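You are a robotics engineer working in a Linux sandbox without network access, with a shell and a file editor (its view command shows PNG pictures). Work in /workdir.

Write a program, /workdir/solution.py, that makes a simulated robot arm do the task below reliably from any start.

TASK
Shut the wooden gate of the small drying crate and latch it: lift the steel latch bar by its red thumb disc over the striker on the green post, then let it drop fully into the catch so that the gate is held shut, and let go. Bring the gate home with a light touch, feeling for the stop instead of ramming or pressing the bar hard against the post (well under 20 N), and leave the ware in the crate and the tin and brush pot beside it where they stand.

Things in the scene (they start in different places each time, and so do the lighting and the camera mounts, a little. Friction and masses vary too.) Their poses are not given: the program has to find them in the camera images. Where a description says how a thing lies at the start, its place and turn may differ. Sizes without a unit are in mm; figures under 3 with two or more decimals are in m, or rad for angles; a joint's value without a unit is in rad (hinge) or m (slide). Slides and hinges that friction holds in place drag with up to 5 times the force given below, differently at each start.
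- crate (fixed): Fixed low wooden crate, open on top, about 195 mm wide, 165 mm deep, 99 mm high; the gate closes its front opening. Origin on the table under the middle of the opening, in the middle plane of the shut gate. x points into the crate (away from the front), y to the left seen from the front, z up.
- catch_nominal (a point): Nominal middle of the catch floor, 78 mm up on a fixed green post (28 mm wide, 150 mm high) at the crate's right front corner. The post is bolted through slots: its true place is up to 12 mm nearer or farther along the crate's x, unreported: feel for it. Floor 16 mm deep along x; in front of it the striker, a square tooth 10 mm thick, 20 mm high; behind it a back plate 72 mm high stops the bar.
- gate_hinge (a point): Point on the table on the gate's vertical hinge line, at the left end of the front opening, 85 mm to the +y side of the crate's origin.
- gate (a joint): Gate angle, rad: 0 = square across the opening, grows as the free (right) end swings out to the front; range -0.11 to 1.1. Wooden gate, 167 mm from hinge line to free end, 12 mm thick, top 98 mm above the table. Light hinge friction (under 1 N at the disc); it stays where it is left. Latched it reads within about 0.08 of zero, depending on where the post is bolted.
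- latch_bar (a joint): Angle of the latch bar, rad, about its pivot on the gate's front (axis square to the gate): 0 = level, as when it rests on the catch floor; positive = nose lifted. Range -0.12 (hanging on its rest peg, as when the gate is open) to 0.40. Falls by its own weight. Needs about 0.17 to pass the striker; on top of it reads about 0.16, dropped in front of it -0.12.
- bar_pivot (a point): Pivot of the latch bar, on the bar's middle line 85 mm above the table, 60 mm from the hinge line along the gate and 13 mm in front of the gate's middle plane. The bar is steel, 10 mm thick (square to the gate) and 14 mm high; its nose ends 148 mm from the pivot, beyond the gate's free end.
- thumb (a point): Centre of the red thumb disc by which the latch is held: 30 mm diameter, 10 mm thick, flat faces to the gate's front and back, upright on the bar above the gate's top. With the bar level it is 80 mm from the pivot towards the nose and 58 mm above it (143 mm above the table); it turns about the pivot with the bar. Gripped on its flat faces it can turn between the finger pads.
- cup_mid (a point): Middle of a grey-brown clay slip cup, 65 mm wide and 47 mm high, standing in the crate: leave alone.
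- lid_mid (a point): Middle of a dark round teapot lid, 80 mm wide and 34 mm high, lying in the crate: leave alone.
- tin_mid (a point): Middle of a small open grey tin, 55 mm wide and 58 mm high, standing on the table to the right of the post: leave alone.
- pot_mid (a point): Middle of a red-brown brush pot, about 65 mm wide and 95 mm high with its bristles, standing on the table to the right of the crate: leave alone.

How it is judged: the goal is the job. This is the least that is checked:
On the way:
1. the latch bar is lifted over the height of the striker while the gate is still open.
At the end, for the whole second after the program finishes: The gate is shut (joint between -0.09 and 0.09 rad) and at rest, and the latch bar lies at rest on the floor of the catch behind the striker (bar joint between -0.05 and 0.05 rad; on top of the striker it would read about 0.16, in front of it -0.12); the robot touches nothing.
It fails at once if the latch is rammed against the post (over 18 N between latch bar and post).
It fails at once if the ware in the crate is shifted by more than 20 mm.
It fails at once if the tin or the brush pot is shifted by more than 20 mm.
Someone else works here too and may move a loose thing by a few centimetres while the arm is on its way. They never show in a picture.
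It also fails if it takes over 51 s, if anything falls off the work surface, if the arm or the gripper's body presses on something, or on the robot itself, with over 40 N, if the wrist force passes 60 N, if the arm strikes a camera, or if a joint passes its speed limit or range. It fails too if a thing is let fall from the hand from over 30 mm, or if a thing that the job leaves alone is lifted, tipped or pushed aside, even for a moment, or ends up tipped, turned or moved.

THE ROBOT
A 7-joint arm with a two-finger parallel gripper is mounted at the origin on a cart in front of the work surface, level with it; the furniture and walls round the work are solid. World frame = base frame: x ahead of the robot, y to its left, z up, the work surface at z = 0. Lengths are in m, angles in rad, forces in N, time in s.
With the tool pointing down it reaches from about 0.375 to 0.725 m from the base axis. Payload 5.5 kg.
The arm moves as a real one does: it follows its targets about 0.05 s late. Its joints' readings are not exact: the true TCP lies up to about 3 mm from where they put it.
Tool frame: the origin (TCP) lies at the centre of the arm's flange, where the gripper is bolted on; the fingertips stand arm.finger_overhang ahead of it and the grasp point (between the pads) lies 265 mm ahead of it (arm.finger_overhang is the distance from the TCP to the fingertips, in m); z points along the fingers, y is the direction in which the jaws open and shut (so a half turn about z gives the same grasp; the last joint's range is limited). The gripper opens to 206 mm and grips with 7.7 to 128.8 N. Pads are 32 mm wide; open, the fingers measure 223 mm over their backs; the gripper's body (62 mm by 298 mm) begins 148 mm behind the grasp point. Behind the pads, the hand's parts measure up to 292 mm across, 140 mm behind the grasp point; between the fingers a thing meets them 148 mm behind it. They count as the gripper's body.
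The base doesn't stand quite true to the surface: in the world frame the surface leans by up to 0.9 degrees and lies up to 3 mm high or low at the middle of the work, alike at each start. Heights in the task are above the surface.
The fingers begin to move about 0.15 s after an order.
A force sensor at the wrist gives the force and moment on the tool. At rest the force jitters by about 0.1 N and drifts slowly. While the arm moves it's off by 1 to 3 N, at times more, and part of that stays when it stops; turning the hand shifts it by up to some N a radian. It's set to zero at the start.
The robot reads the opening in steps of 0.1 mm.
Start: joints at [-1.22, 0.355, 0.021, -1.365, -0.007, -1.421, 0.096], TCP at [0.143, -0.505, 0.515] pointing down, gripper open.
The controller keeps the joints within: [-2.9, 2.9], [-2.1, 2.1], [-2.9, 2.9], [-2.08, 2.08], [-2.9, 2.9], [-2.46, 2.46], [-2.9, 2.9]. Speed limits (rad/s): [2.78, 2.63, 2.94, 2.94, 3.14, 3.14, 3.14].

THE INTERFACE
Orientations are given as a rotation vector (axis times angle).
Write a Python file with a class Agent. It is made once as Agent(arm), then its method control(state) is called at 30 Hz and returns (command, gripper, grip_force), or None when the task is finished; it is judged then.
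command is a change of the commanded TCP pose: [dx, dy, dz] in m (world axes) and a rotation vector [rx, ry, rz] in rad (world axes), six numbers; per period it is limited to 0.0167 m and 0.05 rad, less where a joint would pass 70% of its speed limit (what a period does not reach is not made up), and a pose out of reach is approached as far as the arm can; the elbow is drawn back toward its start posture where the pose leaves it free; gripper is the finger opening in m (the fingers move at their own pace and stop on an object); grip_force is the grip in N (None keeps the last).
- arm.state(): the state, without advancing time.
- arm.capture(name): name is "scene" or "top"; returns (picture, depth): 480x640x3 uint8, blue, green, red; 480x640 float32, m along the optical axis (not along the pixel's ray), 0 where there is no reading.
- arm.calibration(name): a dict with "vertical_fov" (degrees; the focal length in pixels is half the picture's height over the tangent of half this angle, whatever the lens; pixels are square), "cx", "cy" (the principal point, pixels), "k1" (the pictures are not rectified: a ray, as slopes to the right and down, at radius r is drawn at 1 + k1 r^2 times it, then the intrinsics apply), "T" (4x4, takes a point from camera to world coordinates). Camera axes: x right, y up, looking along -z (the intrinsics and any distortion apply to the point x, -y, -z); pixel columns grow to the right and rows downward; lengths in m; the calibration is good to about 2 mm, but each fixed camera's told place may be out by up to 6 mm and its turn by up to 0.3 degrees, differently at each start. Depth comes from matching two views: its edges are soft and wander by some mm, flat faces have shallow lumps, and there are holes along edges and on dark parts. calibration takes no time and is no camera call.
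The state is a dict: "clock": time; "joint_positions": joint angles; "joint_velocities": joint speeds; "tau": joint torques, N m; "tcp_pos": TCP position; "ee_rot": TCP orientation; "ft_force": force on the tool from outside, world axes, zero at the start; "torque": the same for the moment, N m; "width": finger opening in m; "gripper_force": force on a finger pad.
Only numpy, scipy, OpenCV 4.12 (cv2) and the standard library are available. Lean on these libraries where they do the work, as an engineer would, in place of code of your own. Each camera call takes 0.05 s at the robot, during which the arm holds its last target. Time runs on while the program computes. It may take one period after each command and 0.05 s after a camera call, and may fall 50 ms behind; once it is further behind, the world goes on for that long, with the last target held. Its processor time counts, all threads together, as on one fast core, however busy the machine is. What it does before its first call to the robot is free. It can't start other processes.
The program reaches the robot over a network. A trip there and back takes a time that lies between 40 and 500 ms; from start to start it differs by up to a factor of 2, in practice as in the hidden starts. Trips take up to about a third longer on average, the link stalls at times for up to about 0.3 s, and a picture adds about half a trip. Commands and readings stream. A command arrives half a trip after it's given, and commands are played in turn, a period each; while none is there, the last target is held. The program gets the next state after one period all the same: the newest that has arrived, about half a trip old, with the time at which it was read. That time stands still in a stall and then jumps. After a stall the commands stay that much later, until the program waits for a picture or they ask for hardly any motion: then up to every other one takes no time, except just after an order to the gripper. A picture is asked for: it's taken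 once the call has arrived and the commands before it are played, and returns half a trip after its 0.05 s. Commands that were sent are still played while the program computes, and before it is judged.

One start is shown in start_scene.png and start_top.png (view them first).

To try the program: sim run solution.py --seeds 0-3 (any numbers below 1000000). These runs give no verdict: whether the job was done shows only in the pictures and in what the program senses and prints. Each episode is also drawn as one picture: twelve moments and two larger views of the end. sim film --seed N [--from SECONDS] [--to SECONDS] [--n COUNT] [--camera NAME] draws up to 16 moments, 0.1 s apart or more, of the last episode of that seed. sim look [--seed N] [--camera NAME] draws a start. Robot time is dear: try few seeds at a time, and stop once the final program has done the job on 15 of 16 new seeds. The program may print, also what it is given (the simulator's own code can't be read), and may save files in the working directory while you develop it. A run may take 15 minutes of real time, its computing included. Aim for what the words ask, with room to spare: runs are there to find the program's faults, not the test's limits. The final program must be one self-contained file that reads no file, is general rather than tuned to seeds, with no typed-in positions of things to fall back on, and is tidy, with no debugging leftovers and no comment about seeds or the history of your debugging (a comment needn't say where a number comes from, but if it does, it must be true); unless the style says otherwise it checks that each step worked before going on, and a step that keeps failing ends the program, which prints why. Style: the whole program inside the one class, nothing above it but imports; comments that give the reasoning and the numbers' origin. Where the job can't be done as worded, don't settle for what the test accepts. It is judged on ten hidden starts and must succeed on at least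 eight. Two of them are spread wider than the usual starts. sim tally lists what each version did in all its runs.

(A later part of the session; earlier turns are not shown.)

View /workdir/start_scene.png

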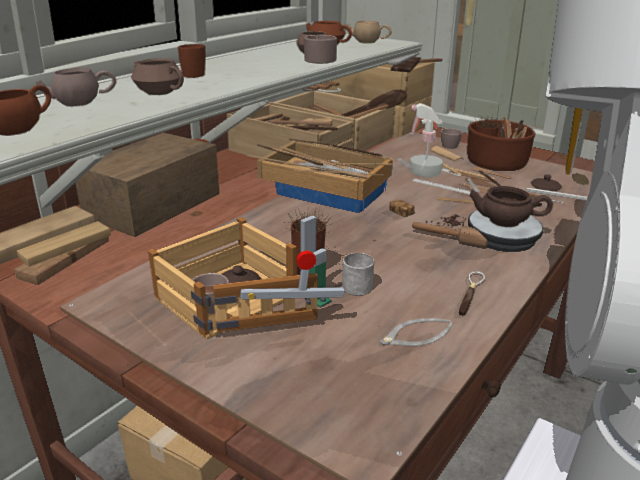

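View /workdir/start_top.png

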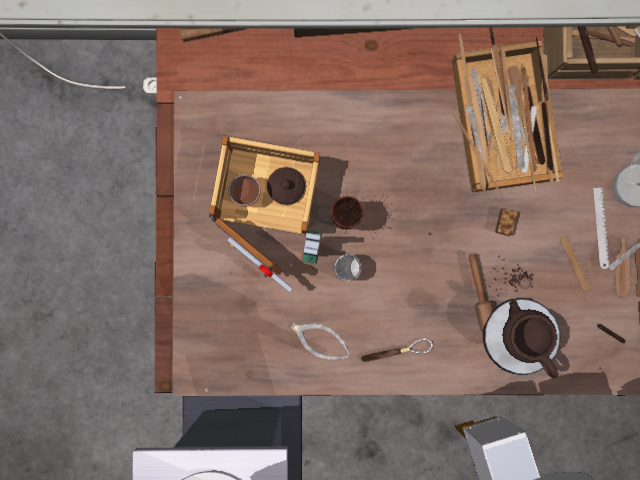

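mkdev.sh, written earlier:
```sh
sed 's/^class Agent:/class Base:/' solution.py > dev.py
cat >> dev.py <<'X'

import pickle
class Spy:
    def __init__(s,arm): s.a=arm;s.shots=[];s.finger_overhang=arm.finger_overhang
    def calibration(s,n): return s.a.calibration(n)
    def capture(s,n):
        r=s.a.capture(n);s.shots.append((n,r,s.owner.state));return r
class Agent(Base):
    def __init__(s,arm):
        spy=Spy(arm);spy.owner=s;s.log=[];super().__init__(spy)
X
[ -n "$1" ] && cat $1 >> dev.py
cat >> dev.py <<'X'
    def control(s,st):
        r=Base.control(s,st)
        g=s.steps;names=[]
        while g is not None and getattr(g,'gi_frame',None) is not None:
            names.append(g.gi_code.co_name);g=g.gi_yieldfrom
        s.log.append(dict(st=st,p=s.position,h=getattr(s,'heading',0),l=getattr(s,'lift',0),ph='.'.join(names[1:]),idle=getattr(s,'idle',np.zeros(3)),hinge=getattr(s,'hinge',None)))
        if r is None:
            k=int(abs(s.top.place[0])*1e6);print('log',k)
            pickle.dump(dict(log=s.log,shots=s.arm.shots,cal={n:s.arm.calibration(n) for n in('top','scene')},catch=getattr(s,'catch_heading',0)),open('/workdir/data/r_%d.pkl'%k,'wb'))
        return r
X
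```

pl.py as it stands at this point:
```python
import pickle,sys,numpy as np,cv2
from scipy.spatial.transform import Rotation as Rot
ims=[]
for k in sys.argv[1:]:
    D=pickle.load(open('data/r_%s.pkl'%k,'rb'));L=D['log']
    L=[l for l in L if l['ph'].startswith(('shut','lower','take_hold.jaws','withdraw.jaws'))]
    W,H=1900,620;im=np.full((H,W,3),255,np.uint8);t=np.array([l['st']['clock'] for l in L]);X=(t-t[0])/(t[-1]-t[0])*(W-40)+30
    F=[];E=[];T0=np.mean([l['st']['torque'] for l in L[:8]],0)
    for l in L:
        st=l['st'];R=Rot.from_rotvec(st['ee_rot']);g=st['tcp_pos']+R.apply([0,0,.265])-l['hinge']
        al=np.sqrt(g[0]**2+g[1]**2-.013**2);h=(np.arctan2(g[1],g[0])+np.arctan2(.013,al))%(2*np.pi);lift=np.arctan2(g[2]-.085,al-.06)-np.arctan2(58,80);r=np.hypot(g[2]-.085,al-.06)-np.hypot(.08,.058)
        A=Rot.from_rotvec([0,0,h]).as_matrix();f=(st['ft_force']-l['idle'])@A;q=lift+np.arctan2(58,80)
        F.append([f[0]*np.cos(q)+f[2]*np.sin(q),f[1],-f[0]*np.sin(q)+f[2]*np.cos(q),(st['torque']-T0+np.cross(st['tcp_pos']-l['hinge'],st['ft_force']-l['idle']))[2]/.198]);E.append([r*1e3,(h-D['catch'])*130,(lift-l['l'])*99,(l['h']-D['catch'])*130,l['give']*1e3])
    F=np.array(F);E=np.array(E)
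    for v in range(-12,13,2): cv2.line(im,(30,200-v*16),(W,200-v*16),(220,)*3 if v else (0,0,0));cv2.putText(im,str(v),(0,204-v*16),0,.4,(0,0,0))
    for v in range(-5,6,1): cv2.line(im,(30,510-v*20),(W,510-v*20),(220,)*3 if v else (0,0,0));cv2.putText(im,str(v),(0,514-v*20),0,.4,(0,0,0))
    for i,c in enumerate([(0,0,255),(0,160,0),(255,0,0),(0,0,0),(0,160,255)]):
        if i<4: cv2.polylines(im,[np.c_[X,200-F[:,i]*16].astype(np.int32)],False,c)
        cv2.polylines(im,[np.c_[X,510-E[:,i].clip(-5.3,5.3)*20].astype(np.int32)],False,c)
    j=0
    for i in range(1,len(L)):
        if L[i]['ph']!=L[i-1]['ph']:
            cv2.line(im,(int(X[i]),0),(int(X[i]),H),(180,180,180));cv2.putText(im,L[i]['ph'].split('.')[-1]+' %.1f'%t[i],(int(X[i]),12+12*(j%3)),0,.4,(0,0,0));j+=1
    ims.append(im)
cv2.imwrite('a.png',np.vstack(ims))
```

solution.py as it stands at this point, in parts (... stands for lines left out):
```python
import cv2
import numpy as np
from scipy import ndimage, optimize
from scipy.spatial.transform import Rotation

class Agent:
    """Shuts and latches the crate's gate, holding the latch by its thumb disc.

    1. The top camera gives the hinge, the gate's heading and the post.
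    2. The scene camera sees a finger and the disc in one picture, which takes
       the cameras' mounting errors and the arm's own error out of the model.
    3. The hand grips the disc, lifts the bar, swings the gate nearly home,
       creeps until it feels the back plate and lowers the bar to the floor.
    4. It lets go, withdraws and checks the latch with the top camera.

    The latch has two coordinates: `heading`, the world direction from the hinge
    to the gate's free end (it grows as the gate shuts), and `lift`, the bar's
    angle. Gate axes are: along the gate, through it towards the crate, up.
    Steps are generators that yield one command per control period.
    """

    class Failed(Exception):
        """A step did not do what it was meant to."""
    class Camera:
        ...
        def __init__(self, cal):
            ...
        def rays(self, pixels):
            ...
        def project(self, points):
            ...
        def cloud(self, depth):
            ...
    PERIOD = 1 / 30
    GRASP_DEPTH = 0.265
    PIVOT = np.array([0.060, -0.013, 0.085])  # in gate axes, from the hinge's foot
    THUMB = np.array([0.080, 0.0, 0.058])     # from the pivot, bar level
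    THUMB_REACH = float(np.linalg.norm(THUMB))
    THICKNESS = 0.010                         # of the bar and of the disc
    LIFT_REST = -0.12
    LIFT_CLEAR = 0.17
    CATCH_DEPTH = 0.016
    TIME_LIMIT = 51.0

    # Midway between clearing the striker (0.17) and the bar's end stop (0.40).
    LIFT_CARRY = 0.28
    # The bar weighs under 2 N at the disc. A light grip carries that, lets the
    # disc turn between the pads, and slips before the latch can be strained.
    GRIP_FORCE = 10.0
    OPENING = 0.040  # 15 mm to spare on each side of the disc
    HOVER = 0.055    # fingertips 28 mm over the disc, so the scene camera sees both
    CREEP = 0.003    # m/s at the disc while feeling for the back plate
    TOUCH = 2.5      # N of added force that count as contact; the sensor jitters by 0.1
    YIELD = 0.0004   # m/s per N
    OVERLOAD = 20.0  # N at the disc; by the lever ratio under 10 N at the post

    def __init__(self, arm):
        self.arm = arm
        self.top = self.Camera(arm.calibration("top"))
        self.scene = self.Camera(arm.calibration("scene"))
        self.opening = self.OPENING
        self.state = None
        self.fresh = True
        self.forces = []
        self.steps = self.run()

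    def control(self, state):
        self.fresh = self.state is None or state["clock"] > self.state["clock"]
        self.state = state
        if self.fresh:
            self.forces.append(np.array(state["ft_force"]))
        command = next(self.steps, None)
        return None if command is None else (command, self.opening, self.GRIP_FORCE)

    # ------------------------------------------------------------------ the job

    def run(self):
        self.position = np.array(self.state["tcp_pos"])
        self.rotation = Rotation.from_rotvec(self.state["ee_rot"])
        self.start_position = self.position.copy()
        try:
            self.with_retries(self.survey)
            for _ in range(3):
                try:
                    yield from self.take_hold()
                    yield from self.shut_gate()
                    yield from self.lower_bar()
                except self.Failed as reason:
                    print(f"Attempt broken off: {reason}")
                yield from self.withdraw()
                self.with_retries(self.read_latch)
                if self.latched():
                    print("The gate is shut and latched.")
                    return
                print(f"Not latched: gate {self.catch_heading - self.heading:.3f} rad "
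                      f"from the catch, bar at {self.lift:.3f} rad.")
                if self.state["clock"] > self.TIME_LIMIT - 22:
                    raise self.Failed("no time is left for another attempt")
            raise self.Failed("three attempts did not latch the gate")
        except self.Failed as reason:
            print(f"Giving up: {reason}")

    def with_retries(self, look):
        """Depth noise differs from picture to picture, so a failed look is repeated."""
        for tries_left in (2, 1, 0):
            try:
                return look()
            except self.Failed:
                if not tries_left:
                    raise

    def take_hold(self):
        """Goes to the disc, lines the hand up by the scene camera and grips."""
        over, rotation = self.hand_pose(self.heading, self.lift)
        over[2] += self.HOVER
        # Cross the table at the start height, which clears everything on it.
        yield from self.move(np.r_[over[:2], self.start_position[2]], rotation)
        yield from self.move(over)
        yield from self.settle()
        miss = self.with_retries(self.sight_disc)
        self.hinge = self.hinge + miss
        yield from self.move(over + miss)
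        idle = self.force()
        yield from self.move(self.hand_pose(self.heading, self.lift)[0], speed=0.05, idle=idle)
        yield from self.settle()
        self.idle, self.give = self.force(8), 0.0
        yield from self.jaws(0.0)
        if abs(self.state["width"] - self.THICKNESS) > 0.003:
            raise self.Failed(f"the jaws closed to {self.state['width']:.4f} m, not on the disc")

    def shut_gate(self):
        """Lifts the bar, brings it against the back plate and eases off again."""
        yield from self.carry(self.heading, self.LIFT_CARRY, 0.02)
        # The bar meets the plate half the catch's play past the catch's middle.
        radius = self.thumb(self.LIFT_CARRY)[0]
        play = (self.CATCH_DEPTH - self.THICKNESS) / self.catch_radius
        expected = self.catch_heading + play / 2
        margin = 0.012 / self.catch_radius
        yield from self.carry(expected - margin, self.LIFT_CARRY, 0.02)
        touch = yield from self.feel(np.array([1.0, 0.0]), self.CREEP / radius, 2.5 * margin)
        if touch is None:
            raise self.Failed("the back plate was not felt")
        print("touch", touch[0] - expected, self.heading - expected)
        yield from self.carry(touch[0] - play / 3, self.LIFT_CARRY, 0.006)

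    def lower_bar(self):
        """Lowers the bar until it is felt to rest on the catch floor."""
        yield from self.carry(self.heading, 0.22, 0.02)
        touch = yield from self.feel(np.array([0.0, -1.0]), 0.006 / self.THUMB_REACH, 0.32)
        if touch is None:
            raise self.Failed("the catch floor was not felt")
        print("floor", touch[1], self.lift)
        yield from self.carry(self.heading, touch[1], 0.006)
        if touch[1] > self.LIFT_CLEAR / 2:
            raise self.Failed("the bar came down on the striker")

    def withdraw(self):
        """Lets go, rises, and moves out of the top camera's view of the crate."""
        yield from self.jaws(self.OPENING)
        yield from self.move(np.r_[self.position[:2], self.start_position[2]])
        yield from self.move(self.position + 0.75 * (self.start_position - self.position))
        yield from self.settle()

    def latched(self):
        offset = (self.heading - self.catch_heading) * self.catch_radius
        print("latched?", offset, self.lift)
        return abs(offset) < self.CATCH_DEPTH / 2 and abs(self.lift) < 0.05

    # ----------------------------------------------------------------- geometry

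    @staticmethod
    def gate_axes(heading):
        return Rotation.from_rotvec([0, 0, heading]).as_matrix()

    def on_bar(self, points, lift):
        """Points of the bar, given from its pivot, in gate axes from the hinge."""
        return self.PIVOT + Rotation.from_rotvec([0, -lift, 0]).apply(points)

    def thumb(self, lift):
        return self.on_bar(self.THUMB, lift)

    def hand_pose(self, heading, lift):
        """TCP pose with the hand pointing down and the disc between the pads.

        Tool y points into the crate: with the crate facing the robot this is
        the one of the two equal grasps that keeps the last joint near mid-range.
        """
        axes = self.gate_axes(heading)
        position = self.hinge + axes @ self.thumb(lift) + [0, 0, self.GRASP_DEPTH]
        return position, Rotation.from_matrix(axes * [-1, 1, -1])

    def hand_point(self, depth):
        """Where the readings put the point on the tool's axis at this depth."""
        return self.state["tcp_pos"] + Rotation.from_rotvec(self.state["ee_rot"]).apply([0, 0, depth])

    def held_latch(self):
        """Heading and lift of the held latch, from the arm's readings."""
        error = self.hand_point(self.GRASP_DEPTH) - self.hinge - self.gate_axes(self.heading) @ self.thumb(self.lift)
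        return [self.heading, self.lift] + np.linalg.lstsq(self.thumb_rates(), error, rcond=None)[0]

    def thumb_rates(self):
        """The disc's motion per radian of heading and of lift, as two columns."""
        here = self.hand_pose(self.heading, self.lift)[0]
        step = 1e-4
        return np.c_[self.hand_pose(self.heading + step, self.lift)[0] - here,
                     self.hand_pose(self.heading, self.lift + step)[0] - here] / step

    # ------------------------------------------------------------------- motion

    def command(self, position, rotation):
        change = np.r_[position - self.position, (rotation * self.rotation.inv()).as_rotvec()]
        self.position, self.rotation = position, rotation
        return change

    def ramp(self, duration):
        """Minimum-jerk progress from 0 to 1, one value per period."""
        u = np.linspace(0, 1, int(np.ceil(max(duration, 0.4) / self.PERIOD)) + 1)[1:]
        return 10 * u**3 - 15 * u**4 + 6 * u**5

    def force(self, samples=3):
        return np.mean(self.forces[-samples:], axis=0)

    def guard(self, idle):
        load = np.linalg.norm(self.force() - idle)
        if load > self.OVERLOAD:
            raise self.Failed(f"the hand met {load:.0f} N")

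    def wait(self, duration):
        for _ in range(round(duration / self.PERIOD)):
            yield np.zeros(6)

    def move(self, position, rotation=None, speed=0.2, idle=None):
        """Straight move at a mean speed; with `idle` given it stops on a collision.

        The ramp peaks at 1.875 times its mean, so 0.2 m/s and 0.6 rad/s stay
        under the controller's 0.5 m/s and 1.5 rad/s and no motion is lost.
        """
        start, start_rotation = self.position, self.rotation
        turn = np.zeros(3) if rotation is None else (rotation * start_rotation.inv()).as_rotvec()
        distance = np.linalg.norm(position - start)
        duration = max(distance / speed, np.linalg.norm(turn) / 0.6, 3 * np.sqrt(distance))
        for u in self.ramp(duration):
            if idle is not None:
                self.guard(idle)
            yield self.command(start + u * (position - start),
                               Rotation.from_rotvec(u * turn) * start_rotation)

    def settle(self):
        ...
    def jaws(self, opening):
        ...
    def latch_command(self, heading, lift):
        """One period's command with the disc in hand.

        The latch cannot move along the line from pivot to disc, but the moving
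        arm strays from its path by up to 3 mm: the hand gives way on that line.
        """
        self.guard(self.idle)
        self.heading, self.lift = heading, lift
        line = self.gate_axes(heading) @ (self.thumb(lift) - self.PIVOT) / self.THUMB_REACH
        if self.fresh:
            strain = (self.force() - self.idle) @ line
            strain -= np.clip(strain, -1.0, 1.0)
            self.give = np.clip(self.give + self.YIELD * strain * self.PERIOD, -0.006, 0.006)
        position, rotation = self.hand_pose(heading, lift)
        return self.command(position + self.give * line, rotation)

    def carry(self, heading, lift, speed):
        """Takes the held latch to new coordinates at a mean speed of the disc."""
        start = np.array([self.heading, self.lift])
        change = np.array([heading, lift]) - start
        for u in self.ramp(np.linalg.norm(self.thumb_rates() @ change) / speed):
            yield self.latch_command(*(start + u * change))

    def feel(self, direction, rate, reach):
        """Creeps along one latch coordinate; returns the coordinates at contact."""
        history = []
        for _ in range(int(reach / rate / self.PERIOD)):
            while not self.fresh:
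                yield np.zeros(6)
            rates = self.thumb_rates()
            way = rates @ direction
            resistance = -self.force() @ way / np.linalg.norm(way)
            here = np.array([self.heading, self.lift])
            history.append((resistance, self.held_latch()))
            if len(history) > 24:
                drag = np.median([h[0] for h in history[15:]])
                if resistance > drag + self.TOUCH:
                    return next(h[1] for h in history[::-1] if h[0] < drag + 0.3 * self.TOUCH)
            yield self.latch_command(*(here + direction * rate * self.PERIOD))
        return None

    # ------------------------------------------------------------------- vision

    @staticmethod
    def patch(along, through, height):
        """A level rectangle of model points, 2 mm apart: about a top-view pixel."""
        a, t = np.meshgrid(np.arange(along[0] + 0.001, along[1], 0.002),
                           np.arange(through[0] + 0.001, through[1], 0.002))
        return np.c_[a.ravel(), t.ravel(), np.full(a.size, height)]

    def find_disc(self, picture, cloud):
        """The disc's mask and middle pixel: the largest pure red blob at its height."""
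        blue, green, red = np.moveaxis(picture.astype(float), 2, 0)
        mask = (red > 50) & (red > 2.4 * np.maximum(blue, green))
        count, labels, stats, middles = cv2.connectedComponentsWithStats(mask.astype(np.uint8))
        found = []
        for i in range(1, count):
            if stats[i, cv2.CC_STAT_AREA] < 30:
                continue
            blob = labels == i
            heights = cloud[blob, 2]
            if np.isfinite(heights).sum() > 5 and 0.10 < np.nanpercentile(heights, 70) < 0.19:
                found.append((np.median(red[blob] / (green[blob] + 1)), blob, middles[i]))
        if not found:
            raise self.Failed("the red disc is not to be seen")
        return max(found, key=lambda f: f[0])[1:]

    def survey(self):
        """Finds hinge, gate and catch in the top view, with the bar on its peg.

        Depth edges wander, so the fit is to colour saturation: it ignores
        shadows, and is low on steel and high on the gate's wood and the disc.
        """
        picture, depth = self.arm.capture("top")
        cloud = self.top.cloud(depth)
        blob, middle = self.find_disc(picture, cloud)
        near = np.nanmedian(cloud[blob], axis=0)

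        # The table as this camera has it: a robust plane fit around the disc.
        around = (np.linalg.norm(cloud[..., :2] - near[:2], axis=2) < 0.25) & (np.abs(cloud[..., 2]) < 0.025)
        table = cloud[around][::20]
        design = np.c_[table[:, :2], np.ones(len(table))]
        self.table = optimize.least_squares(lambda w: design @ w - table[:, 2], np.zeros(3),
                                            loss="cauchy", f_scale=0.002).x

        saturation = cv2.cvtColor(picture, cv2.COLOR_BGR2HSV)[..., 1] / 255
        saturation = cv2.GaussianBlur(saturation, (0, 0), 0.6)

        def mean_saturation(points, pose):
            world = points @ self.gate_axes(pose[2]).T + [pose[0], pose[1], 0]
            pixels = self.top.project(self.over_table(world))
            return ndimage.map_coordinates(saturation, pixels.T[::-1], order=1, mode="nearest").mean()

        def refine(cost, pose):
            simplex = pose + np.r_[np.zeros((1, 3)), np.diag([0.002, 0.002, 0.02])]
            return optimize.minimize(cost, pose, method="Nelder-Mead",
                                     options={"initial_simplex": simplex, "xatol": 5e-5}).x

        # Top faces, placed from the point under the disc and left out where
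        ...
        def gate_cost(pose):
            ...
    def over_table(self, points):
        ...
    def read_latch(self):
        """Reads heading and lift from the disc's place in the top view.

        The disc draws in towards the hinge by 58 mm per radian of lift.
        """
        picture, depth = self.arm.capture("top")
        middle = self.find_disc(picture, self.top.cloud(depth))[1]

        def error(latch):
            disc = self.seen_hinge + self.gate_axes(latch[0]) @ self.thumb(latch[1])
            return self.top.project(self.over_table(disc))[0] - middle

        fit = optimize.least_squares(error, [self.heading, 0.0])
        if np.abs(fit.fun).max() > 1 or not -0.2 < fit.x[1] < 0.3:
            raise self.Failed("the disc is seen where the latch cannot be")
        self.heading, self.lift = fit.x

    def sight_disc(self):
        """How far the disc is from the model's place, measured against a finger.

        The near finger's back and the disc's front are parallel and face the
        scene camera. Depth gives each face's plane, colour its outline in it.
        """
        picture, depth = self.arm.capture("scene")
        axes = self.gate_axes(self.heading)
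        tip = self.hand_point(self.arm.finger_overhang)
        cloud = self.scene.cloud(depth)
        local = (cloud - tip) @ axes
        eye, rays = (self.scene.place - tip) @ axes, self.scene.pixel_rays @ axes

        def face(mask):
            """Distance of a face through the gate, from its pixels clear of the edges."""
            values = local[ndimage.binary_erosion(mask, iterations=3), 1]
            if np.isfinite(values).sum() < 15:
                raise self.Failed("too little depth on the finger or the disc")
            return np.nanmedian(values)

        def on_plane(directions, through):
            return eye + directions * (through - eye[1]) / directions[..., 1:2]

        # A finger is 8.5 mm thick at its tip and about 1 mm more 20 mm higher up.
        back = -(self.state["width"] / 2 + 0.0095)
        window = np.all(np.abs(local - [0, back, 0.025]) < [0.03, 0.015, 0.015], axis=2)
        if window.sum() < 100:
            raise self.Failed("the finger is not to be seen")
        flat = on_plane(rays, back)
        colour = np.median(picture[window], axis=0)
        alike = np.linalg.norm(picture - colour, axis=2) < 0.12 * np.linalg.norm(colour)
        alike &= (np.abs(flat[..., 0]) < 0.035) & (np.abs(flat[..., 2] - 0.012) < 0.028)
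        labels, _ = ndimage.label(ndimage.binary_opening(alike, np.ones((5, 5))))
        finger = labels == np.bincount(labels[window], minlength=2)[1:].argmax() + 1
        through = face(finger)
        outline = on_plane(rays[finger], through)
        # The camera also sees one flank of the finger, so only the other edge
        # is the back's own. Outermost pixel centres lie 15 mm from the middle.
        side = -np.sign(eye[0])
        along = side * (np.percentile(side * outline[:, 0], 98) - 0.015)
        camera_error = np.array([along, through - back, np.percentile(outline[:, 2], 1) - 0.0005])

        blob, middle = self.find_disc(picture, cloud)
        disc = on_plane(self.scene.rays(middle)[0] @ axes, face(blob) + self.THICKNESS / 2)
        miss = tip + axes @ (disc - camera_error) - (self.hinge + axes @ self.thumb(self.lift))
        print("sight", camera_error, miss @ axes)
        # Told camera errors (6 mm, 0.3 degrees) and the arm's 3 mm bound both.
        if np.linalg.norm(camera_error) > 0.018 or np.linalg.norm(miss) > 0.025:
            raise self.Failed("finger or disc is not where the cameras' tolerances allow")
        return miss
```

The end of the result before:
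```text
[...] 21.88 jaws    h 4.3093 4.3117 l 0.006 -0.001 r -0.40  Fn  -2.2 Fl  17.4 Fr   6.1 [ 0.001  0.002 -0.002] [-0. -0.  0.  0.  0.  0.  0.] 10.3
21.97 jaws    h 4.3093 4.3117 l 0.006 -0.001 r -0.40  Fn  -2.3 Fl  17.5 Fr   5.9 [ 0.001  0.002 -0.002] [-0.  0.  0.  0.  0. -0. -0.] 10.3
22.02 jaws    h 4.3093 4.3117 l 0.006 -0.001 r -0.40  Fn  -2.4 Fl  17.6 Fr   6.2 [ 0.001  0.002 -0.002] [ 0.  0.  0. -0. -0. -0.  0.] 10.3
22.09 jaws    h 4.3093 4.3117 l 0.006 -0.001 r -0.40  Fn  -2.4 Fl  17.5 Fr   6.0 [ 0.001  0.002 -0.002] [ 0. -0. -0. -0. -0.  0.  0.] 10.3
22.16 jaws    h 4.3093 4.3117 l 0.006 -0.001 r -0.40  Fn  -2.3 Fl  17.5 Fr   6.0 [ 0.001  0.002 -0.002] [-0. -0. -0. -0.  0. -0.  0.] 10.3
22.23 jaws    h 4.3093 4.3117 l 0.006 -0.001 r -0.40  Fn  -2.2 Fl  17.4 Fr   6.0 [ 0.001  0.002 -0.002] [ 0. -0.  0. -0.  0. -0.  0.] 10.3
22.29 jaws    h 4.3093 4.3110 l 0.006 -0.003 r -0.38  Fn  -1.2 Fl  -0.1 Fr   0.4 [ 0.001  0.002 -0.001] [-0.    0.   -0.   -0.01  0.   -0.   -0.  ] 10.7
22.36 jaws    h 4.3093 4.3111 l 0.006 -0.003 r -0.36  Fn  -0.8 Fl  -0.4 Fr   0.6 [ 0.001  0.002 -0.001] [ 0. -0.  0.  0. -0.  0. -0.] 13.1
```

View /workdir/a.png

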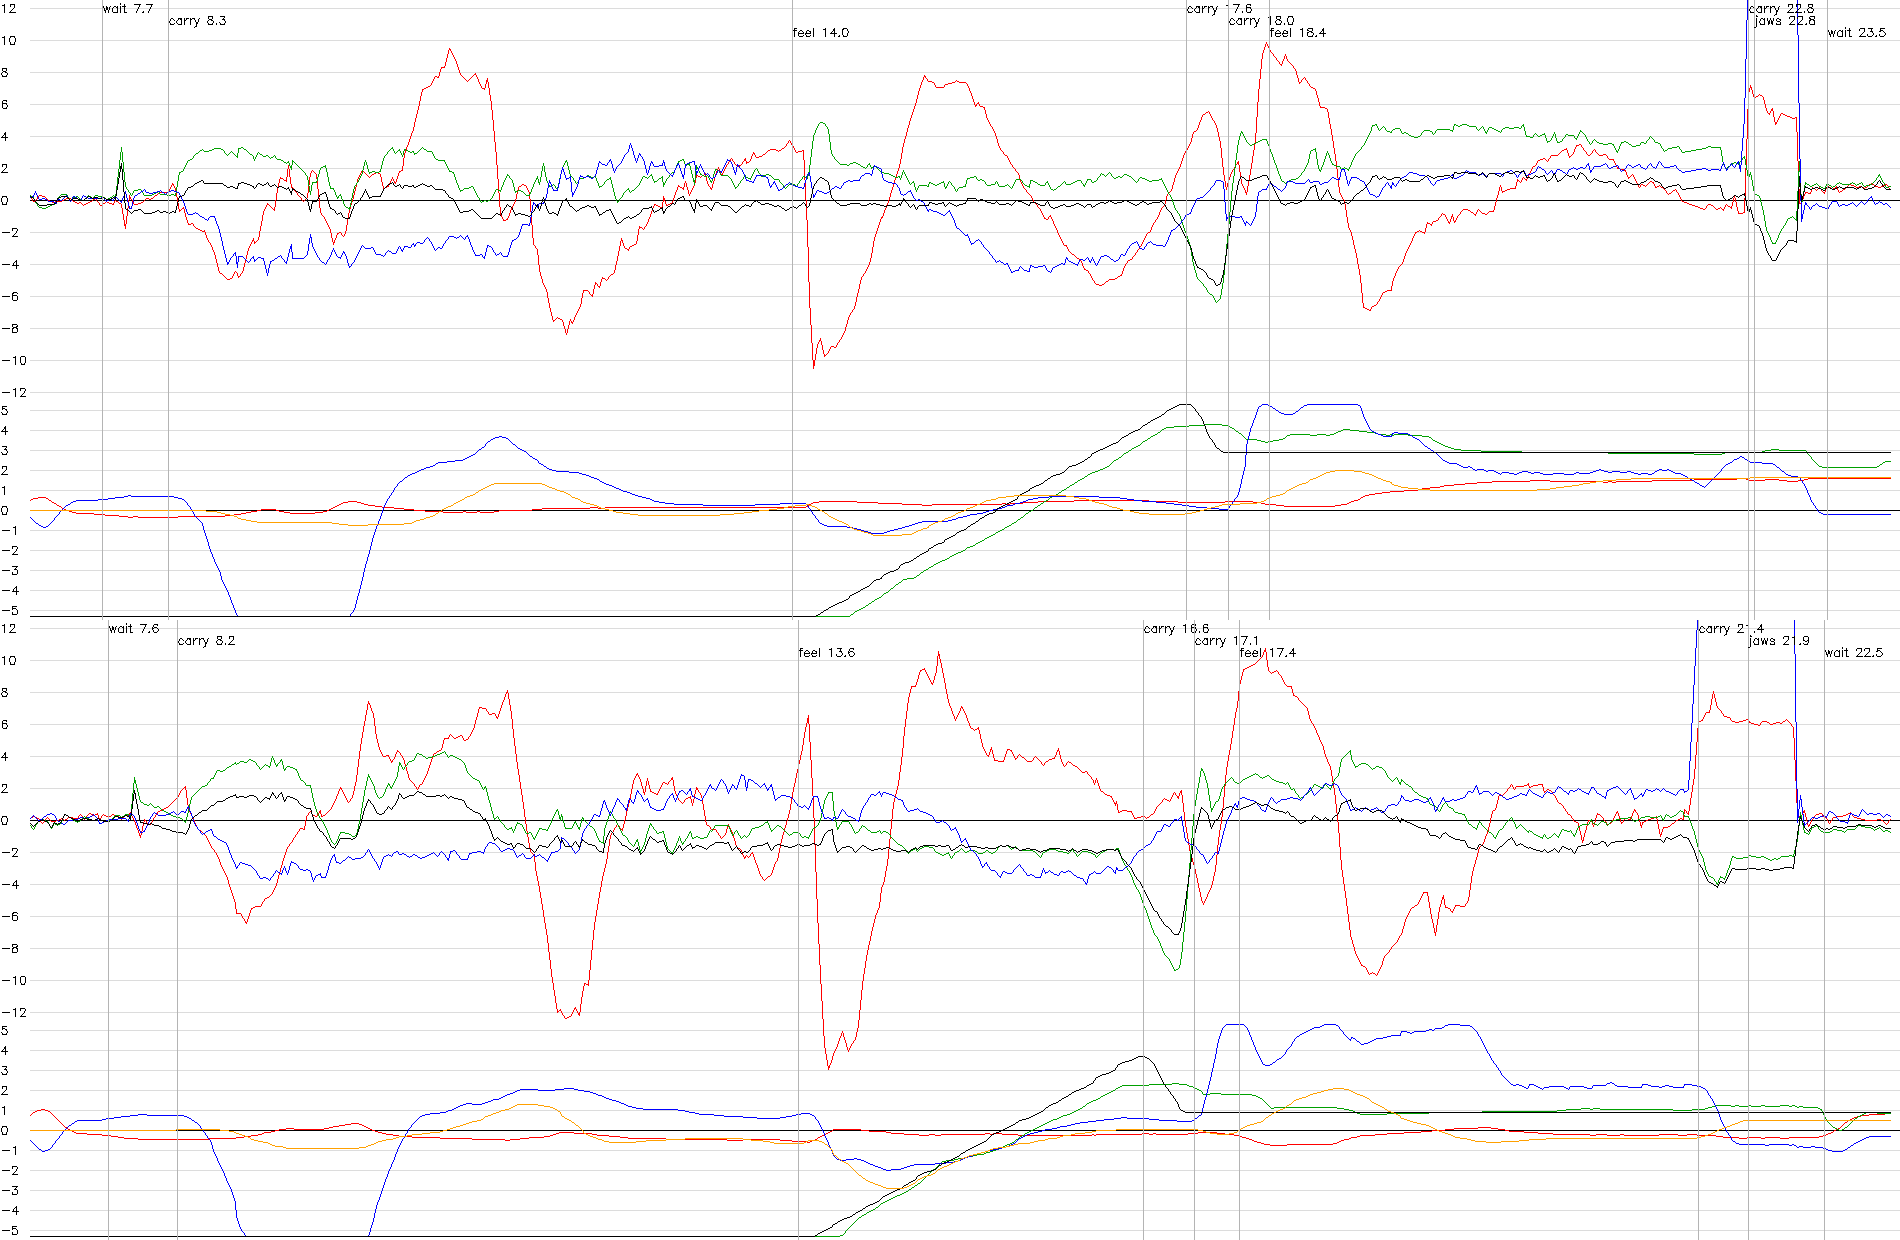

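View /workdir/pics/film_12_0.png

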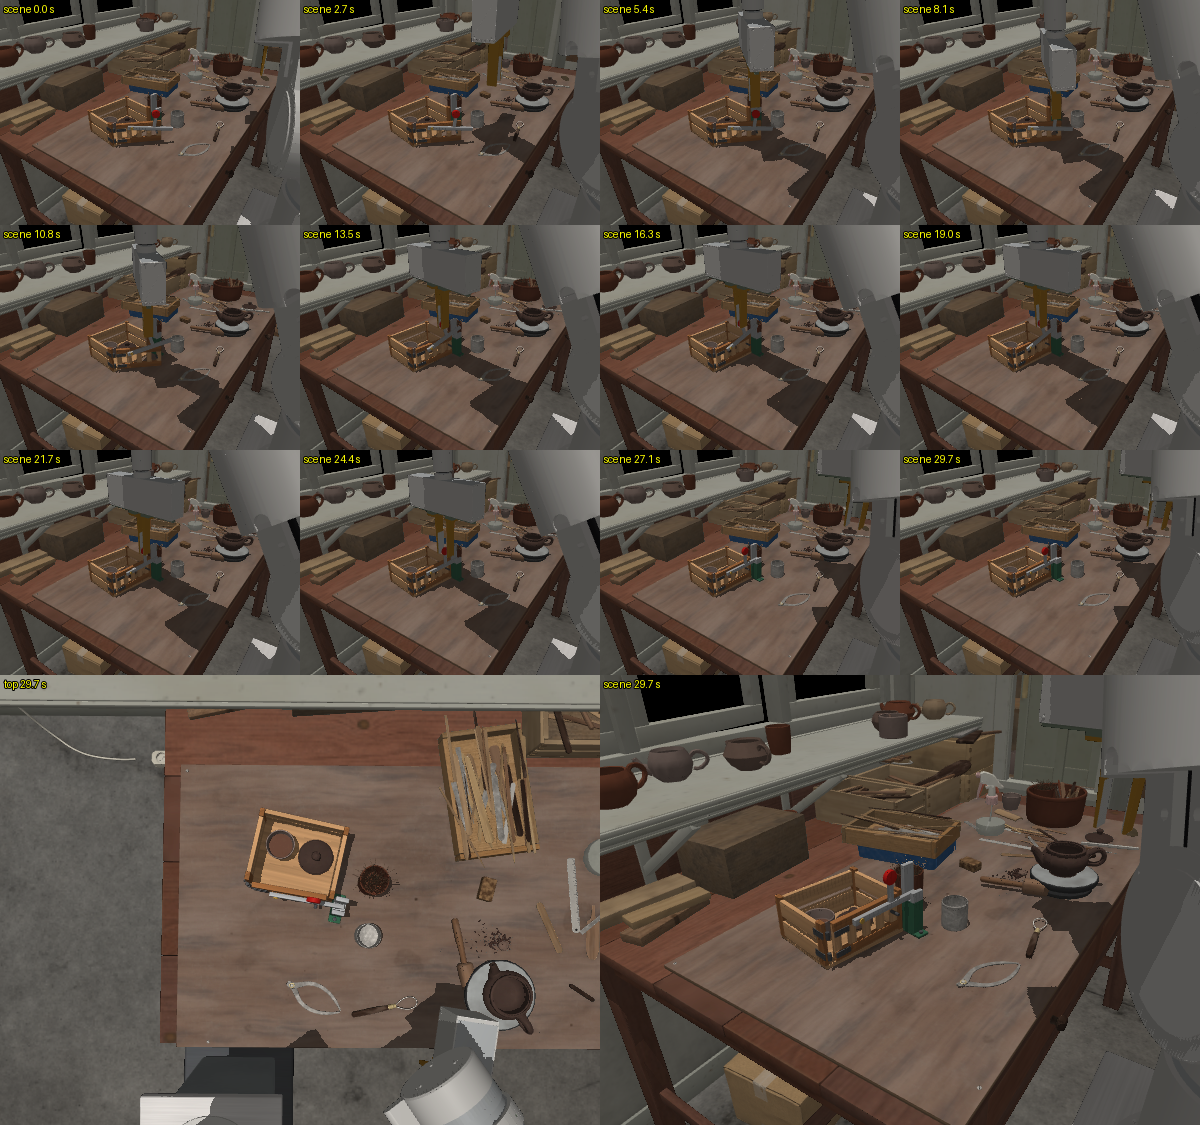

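```bash
cd /workdir; cat > ed.py <<'E'
s=open('solution.py').read()
def rep(a,b):
    global s
    assert s.count(a)==1,a
    s=s.replace(a,b)
def between(a,b,new):
    global s
    i=s.index(a);j=s.index(b,i);s=s[:i]+new+s[j:]
between("    3. The hand grips","    The latch has two",'''    3. The hand grips the disc, lifts the bar, swings the gate nearly home,
       creeps until it feels the back plate and lowers the bar into the catch.
    4. It lets the bar drop the last few mm, withdraws and checks the latch
       with the top camera.

''')
between("    # Midway between","    def with_retries",'''    # Midway between clearing the striker (0.17) and the bar's end stop (0.40).
    LIFT_CARRY = 0.28
    # The arm is too stiff downwards to touch the catch floor lightly, so the bar
    # is let go with its nose 4 mm above the floor and 16 mm below the striker's top.
    LIFT_RELEASE = 0.03
    # The bar weighs about 1 N at the disc. Nearly the lightest grip carries that,
    # lets the disc turn between the pads, and slips before the latch is strained.
    GRIP_FORCE = 8.0
    OPENING = 0.040  # 15 mm to spare on each side of the disc
    HOVER = 0.055    # fingertips 28 mm over the disc, so the scene camera sees both
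    # Readings trail commands by about 0.3 s and the hand gives about 5 N/mm
    # sideways, so at this speed (m/s at the disc) a touch overshoots by some 4 N.
    CREEP = 0.0025
    TOUCH = 1.5      # N at the post above the hinge's drag; several times the noise
    FEEL_FROM = 0.014  # m before the back plate as seen, which may be some mm out
    # m/s per N by which the hand gives way; slow, or the delay would make it ring.
    YIELD = 0.00015

    def __init__(self, arm):
        self.arm = arm
        self.top = self.Camera(arm.calibration("top"))
        self.scene = self.Camera(arm.calibration("scene"))
        self.scene_error = None  # where the scene camera has things, less where the arm has them
        self.opening = self.OPENING
        self.state = None
        self.fresh = True        # False while a stalled link repeats an old reading
        self.wrenches = []
        self.steps = self.run()

    def control(self, state):
        self.fresh = self.state is None or state["clock"] > self.state["clock"]
        self.state = state
        if self.fresh:
            self.wrenches.append(np.r_[state["ft_force"], state["torque"]])
        command = next(self.steps, None)
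        return None if command is None else (command, self.opening, self.GRIP_FORCE)

    # ------------------------------------------------------------------ the job

    def run(self):
        self.position = np.array(self.state["tcp_pos"])
        self.rotation = Rotation.from_rotvec(self.state["ee_rot"])
        self.start_position = self.position.copy()
        try:
            self.with_retries(self.survey)
            for _ in range(3):
                try:
                    yield from self.take_hold()
                    yield from self.lift_bar()
                    yield from self.seat_bar()
                except self.Failed as reason:
                    print(f"Attempt broken off: {reason}")
                yield from self.withdraw()
                self.with_retries(self.read_latch)
                offset = (self.catch_heading - self.heading) * self.catch_radius
                report = f"bar {1000 * offset:.1f} mm short of mid-catch, at {self.lift:.3f} rad"
                if abs(offset) < self.CATCH_DEPTH / 2 and abs(self.lift) < 0.04:
                    print(f"The gate is shut and latched: {report}.")
                    return
                print(f"Not latched: {report}.")
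                if self.state["clock"] > self.TIME_LIMIT - 24:
                    raise self.Failed("no time is left for another attempt")
            raise self.Failed("three attempts did not latch the gate")
        except self.Failed as reason:
            print(f"Giving up: {reason}")

''')
between("    def take_hold","    # ----------------------------------------------------------------- geometry",'''    def take_hold(self):
        """Goes to the disc, lines the hand up by the scene camera and grips."""
        # Once is enough: the errors that the lining-up removes do not change.
        line_up = self.scene_error is None
        if line_up:
            disc_pixel = self.with_retries(lambda: self.look(self.scene, "scene")[3])
        over, rotation = self.hand_pose(self.heading, self.lift)
        over[2] += self.HOVER
        # Cross the table at the start height, which clears everything on it.
        yield from self.move(np.r_[over[:2], self.start_position[2]], rotation)
        yield from self.move(over)
        yield from self.settle()
        self.tare()
        if line_up:
            miss = self.with_retries(lambda: self.sight_disc(disc_pixel))
            self.hinge = self.hinge + miss
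            yield from self.move(over + miss)
        yield from self.move(self.hand_pose(self.heading, self.lift)[0], speed=0.05, guarded=True)
        yield from self.settle()
        self.tare()
        self.give = 0.0
        yield from self.jaws(0.0)
        self.check_grip()

    def check_grip(self):
        if abs(self.state["width"] - self.THICKNESS) > 0.003:
            raise self.Failed(f"the jaws stand at {1000 * self.state['width']:.1f} mm, not on the disc")

    def lift_bar(self):
        """Lifts the bar and makes sure by eye that it will clear the striker."""
        yield from self.carry(self.heading, self.LIFT_CARRY, 0.02)
        yield from self.hold(0.2)
        self.check_grip()
        seen = self.sight_bar()
        print("bar", seen)
        if seen < self.LIFT_CLEAR + 0.03:
            raise self.Failed(f"the bar rose to only {seen:.2f} rad")

    def seat_bar(self):
        """Shuts the gate and lowers the bar; lifts it again if it meets the striker."""
        # The bar meets the plate half the catch's play past the catch's middle.
        play = (self.CATCH_DEPTH - self.THICKNESS) / self.catch_radius
        plate = self.catch_heading + play / 2
        margin = self.FEEL_FROM / self.catch_radius
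        yield from self.carry(plate - margin, self.LIFT_CARRY, 0.02)
        for _ in range(2):
            touch = yield from self.feel_for_plate(plate + margin)
            print("touch", (touch - plate) * self.catch_radius)
            # Ease off 2 mm so that the bar falls freely. That is half the play
            # left when the bar lies slantwise in the catch by 0.08 rad.
            yield from self.carry(touch - play / 3, self.LIFT_CARRY, 0.006)
            if (yield from self.lower_bar()):
                return
            print("The bar came down on the striker; lifting it again.")
            yield from self.carry(self.heading, self.LIFT_CARRY, 0.02)
        raise self.Failed("the bar keeps coming down on the striker")

    def feel_for_plate(self, limit):
        """Creeps shut until the bar touches the back plate; returns the heading there."""
        step = self.CREEP * self.PERIOD / self.thumb(self.lift)[0]
        resistances, headings = [], []
        while self.heading < limit:
            if not self.fresh:  # never advance blind
                yield np.zeros(6)
                continue
            resistances.append(self.resistance())
            headings.append(self.held_latch()[0])
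            # The first 0.8 s go by in taking up slack; the next 0.4 s give the drag.
            if len(resistances) > 36:
                added = np.array(resistances) - np.median(resistances[24:])
                if added[-1] > self.TOUCH:
                    return headings[np.flatnonzero(added < self.TOUCH / 3)[-1]]
            yield self.latch_command(self.heading + step, self.lift)
        raise self.Failed("the back plate was not felt")

    def lower_bar(self):
        """Lowers the bar slowly; tells whether it went down behind the striker."""
        yield from self.carry(self.heading, self.LIFT_CLEAR + 0.06, 0.01)
        step = 0.004 * self.PERIOD / self.THUMB_REACH
        while self.lift > self.LIFT_RELEASE and not self.borne():
            yield self.latch_command(self.heading, self.lift - step) if self.fresh else np.zeros(6)
        for _ in range(round(0.5 / self.PERIOD)):  # the arm catches up
            if self.borne():
                break
            yield self.latch_command(self.heading, self.lift)
        self.check_grip()
        print("lowered", self.held_latch()[1], self.borne())
        return self.held_latch()[1] < 0.6 * self.LIFT_CLEAR

    def withdraw(self):
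        """Lets go, rises, and moves out of the top camera's view of the crate."""
        yield from self.jaws(self.OPENING)
        yield from self.move(np.r_[self.position[:2], self.start_position[2]])
        yield from self.move(self.position + 0.75 * (self.start_position - self.position))

    # -------------------------------------------------------------------- force

    def tare(self):
        self.idle = np.mean(self.wrenches[-8:], axis=0)

    def load(self):
        """Force and moment on the hand since the last tare, over 0.1 s."""
        return np.split(np.mean(self.wrenches[-3:], axis=0) - self.idle, 2)

    def resistance(self):
        """What the gate resists shutting with, as a force at the post.

        Taken from the moment about the hinge, it is blind to any strain between
        hand and latch, which the sideways force alone is not.
        """
        force, moment = self.load()
        return -(moment + np.cross(self.state["tcp_pos"] - self.hinge, force))[2] / self.catch_radius

    def borne(self):
        """Whether the bar's nose is on something; the disc's turning takes 2 to 3 N."""
        return self.load()[0] @ self.thumb_rates()[:, 1] / self.THUMB_REACH > 6.0

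''')
between("    def force(self","    def wait","")
rep("speed=0.2, idle=None","speed=0.2, guarded=False")
rep("with `idle` given it stops on a collision","a guarded one stops on a collision")
rep('''            if idle is not None:
                self.guard(idle)
''','''            if guarded and np.linalg.norm(self.load()[0]) > 8.0:  # motion alone reads up to 3 N
                raise self.Failed("the fingers met something on the way down")
''')
rep('''        self.guard(self.idle)
''','''        force = self.load()[0]
        # Well short of the limits: 18 N at the post, 60 N at the wrist.
        if abs(self.resistance()) > 12.0 or np.linalg.norm(force) > 30.0:
            raise self.Failed("the latch is blocked")
''')
rep("strain = (self.force() - self.idle) @ line\n            strain -= np.clip(strain, -1.0, 1.0)","strain = force @ line")
between("    def feel(self","    # ------------------------------------------------------------------- vision",'''    def hold(self, duration):
        for _ in range(round(duration / self.PERIOD)):
            yield self.latch_command(self.heading, self.lift)

''')
rep('''    def find_disc(self, picture, cloud):
        """The disc's mask and middle pixel: the largest pure red blob at its height."""
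''','''    @staticmethod
    def saturation(picture):
        """Colour saturation ignores shadows; it is low on steel, high on wood and disc."""
        return cv2.GaussianBlur(cv2.cvtColor(picture, cv2.COLOR_BGR2HSV)[..., 1] / 255, (0, 0), 0.6)

    @staticmethod
    def mean_at(image, pixels):
        return ndimage.map_coordinates(image, pixels.T[::-1], order=1, mode="nearest").mean()

    def look(self, name):
        """A picture, its point cloud, and the disc's mask and middle pixel in it.

        The disc is the purest red blob among those at about its height.
        """
        picture, depth = self.arm.capture(name)
        cloud = getattr(self, name).cloud(depth)
''')
rep('self.look(self.scene, "scene")','self.look("scene")')
rep("return max(found, key=lambda f: f[0])[1:]","return picture, cloud, *max(found, key=lambda f: f[0])[1:]")
between("        Depth edges wander, so","        near = np.nanmedian",'''        Depth edges wander by some mm, so the fine fits are to colour.
        """
        picture, cloud, blob, middle = self.look("top")
''')
between("        saturation = cv2.cvtColor(picture","        def mean_saturation","        saturation = self.saturation(picture)\n\n")
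between("            pixels = self.top.project(self.over_table(world))","        def refine","            return self.mean_at(saturation, self.top.project(self.over_table(world)))\n\n")
rep('''        picture, depth = self.arm.capture("top")
        middle = self.find_disc(picture, self.top.cloud(depth))[1]
''','''        middle = self.look("top")[3]
''')
rep("def sight_disc(self):","def sight_disc(self, earlier_pixel):")
rep('''        picture, depth = self.arm.capture("scene")
        axes''','''        picture, cloud, blob, middle = self.look("scene")
        if np.linalg.norm(middle - earlier_pixel) > 2:
            raise self.Failed("the gate has moved since it was looked at")
        axes''')
rep("        cloud = self.scene.cloud(depth)\n","")
rep("        blob, middle = self.find_disc(picture, cloud)\n        disc =","        disc =")
rep('''        return miss
''','''        self.scene_error = axes @ camera_error
        return miss

    def sight_bar(self):
        """The bar's lift as the scene camera sees it: the greyest line from the pivot."""
        saturation = self.saturation(self.arm.capture("scene")[0])
        front = np.array([[along, -self.THICKNESS / 2, up]
                          for along in np.arange(0.02, 0.145, 0.003) for up in (-0.005, 0.0, 0.005)])

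        def colourfulness(lift):
            points = self.hinge + self.on_bar(front, lift) @ self.gate_axes(self.heading).T
            return self.mean_at(saturation, self.scene.project(points + self.scene_error))

        return min(np.arange(self.LIFT_REST, 0.405, 0.01), key=colourfulness)
''')
open('solution.py','w').write(s)
E
python3 ed.py; sed -i "s/idle=getattr(s,'idle',np.zeros(3))/idle=getattr(s,'idle',np.zeros(3))[:3]/" mkdev.sh; sed -i "s/('shut','lower',/('seat','lift',/" pl.py; sh mkdev.sh; sim run dev.py --seeds 2-4 | tee out.txt; python3 pl.py $(awk '/ log /{print $2}' out.txt)
```

View /workdir/a.png

```text
seed 2: ran (32.33 s, 0.13 s of it while the program computed)
  peaks (forces smoothed over 0.04 s; joint_speed as a share of its limit): {'wrist_N': 13.11, 'joint_speed': 0.22}
  printed:
    sight [-0.00558734 -0.0037538  -0.00552142] [ 0.00680903 -0.00302088 -0.00751392]
    bar 0.3099999999999998
    touch 0.0024108530190472773
    lowered 0.031389292359494454 False
    The gate is shut and latched: bar -2.9 mm short of mid-catch, at -0.005 rad.
    log 527298
seed 3: ran (31.33 s, 0.15 s of it while the program computed)
  peaks (forces smoothed over 0.04 s; joint_speed as a share of its limit): {'wrist_N': 14.75, 'joint_speed': 0.24}
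  printed:
    sight [-0.00329871 -0.00177624  0.00175537] [-0.00215152 -0.00284999 -0.00302418]
    bar 0.3099999999999998
    touch -0.0009375026273144833
    lowered 0.03031269177621955 False
    The gate is shut and latched: bar -1.4 mm short of mid-catch, at -0.003 rad.
    log 542497
seed 4: ran (31.28 s, 0.13 s of it while the program computed)
  peaks (forces smoothed over 0.04 s; joint_speed as a share of its limit): {'wrist_N': 12.15, 'joint_speed': 0.22}
  printed:
    sight [-0.00064152 -0.00048678  0.00139844] [-0.00330306  0.00541842  0.00522814]
    bar 0.2899999999999998
    touch 0.0005036988938751338
    lowered 0.03216034529113992 False
    The gate is shut and latched: bar -1.7 mm short of mid-catch, at -0.000 rad.
    log 542895
seed 2 drawn, picture: /workdir/pics/film_15_2.png
seed 3 drawn, picture: /workdir/pics/film_15_3.png
seed 4 drawn, picture: /workdir/pics/film_15_4.png
3 run
```

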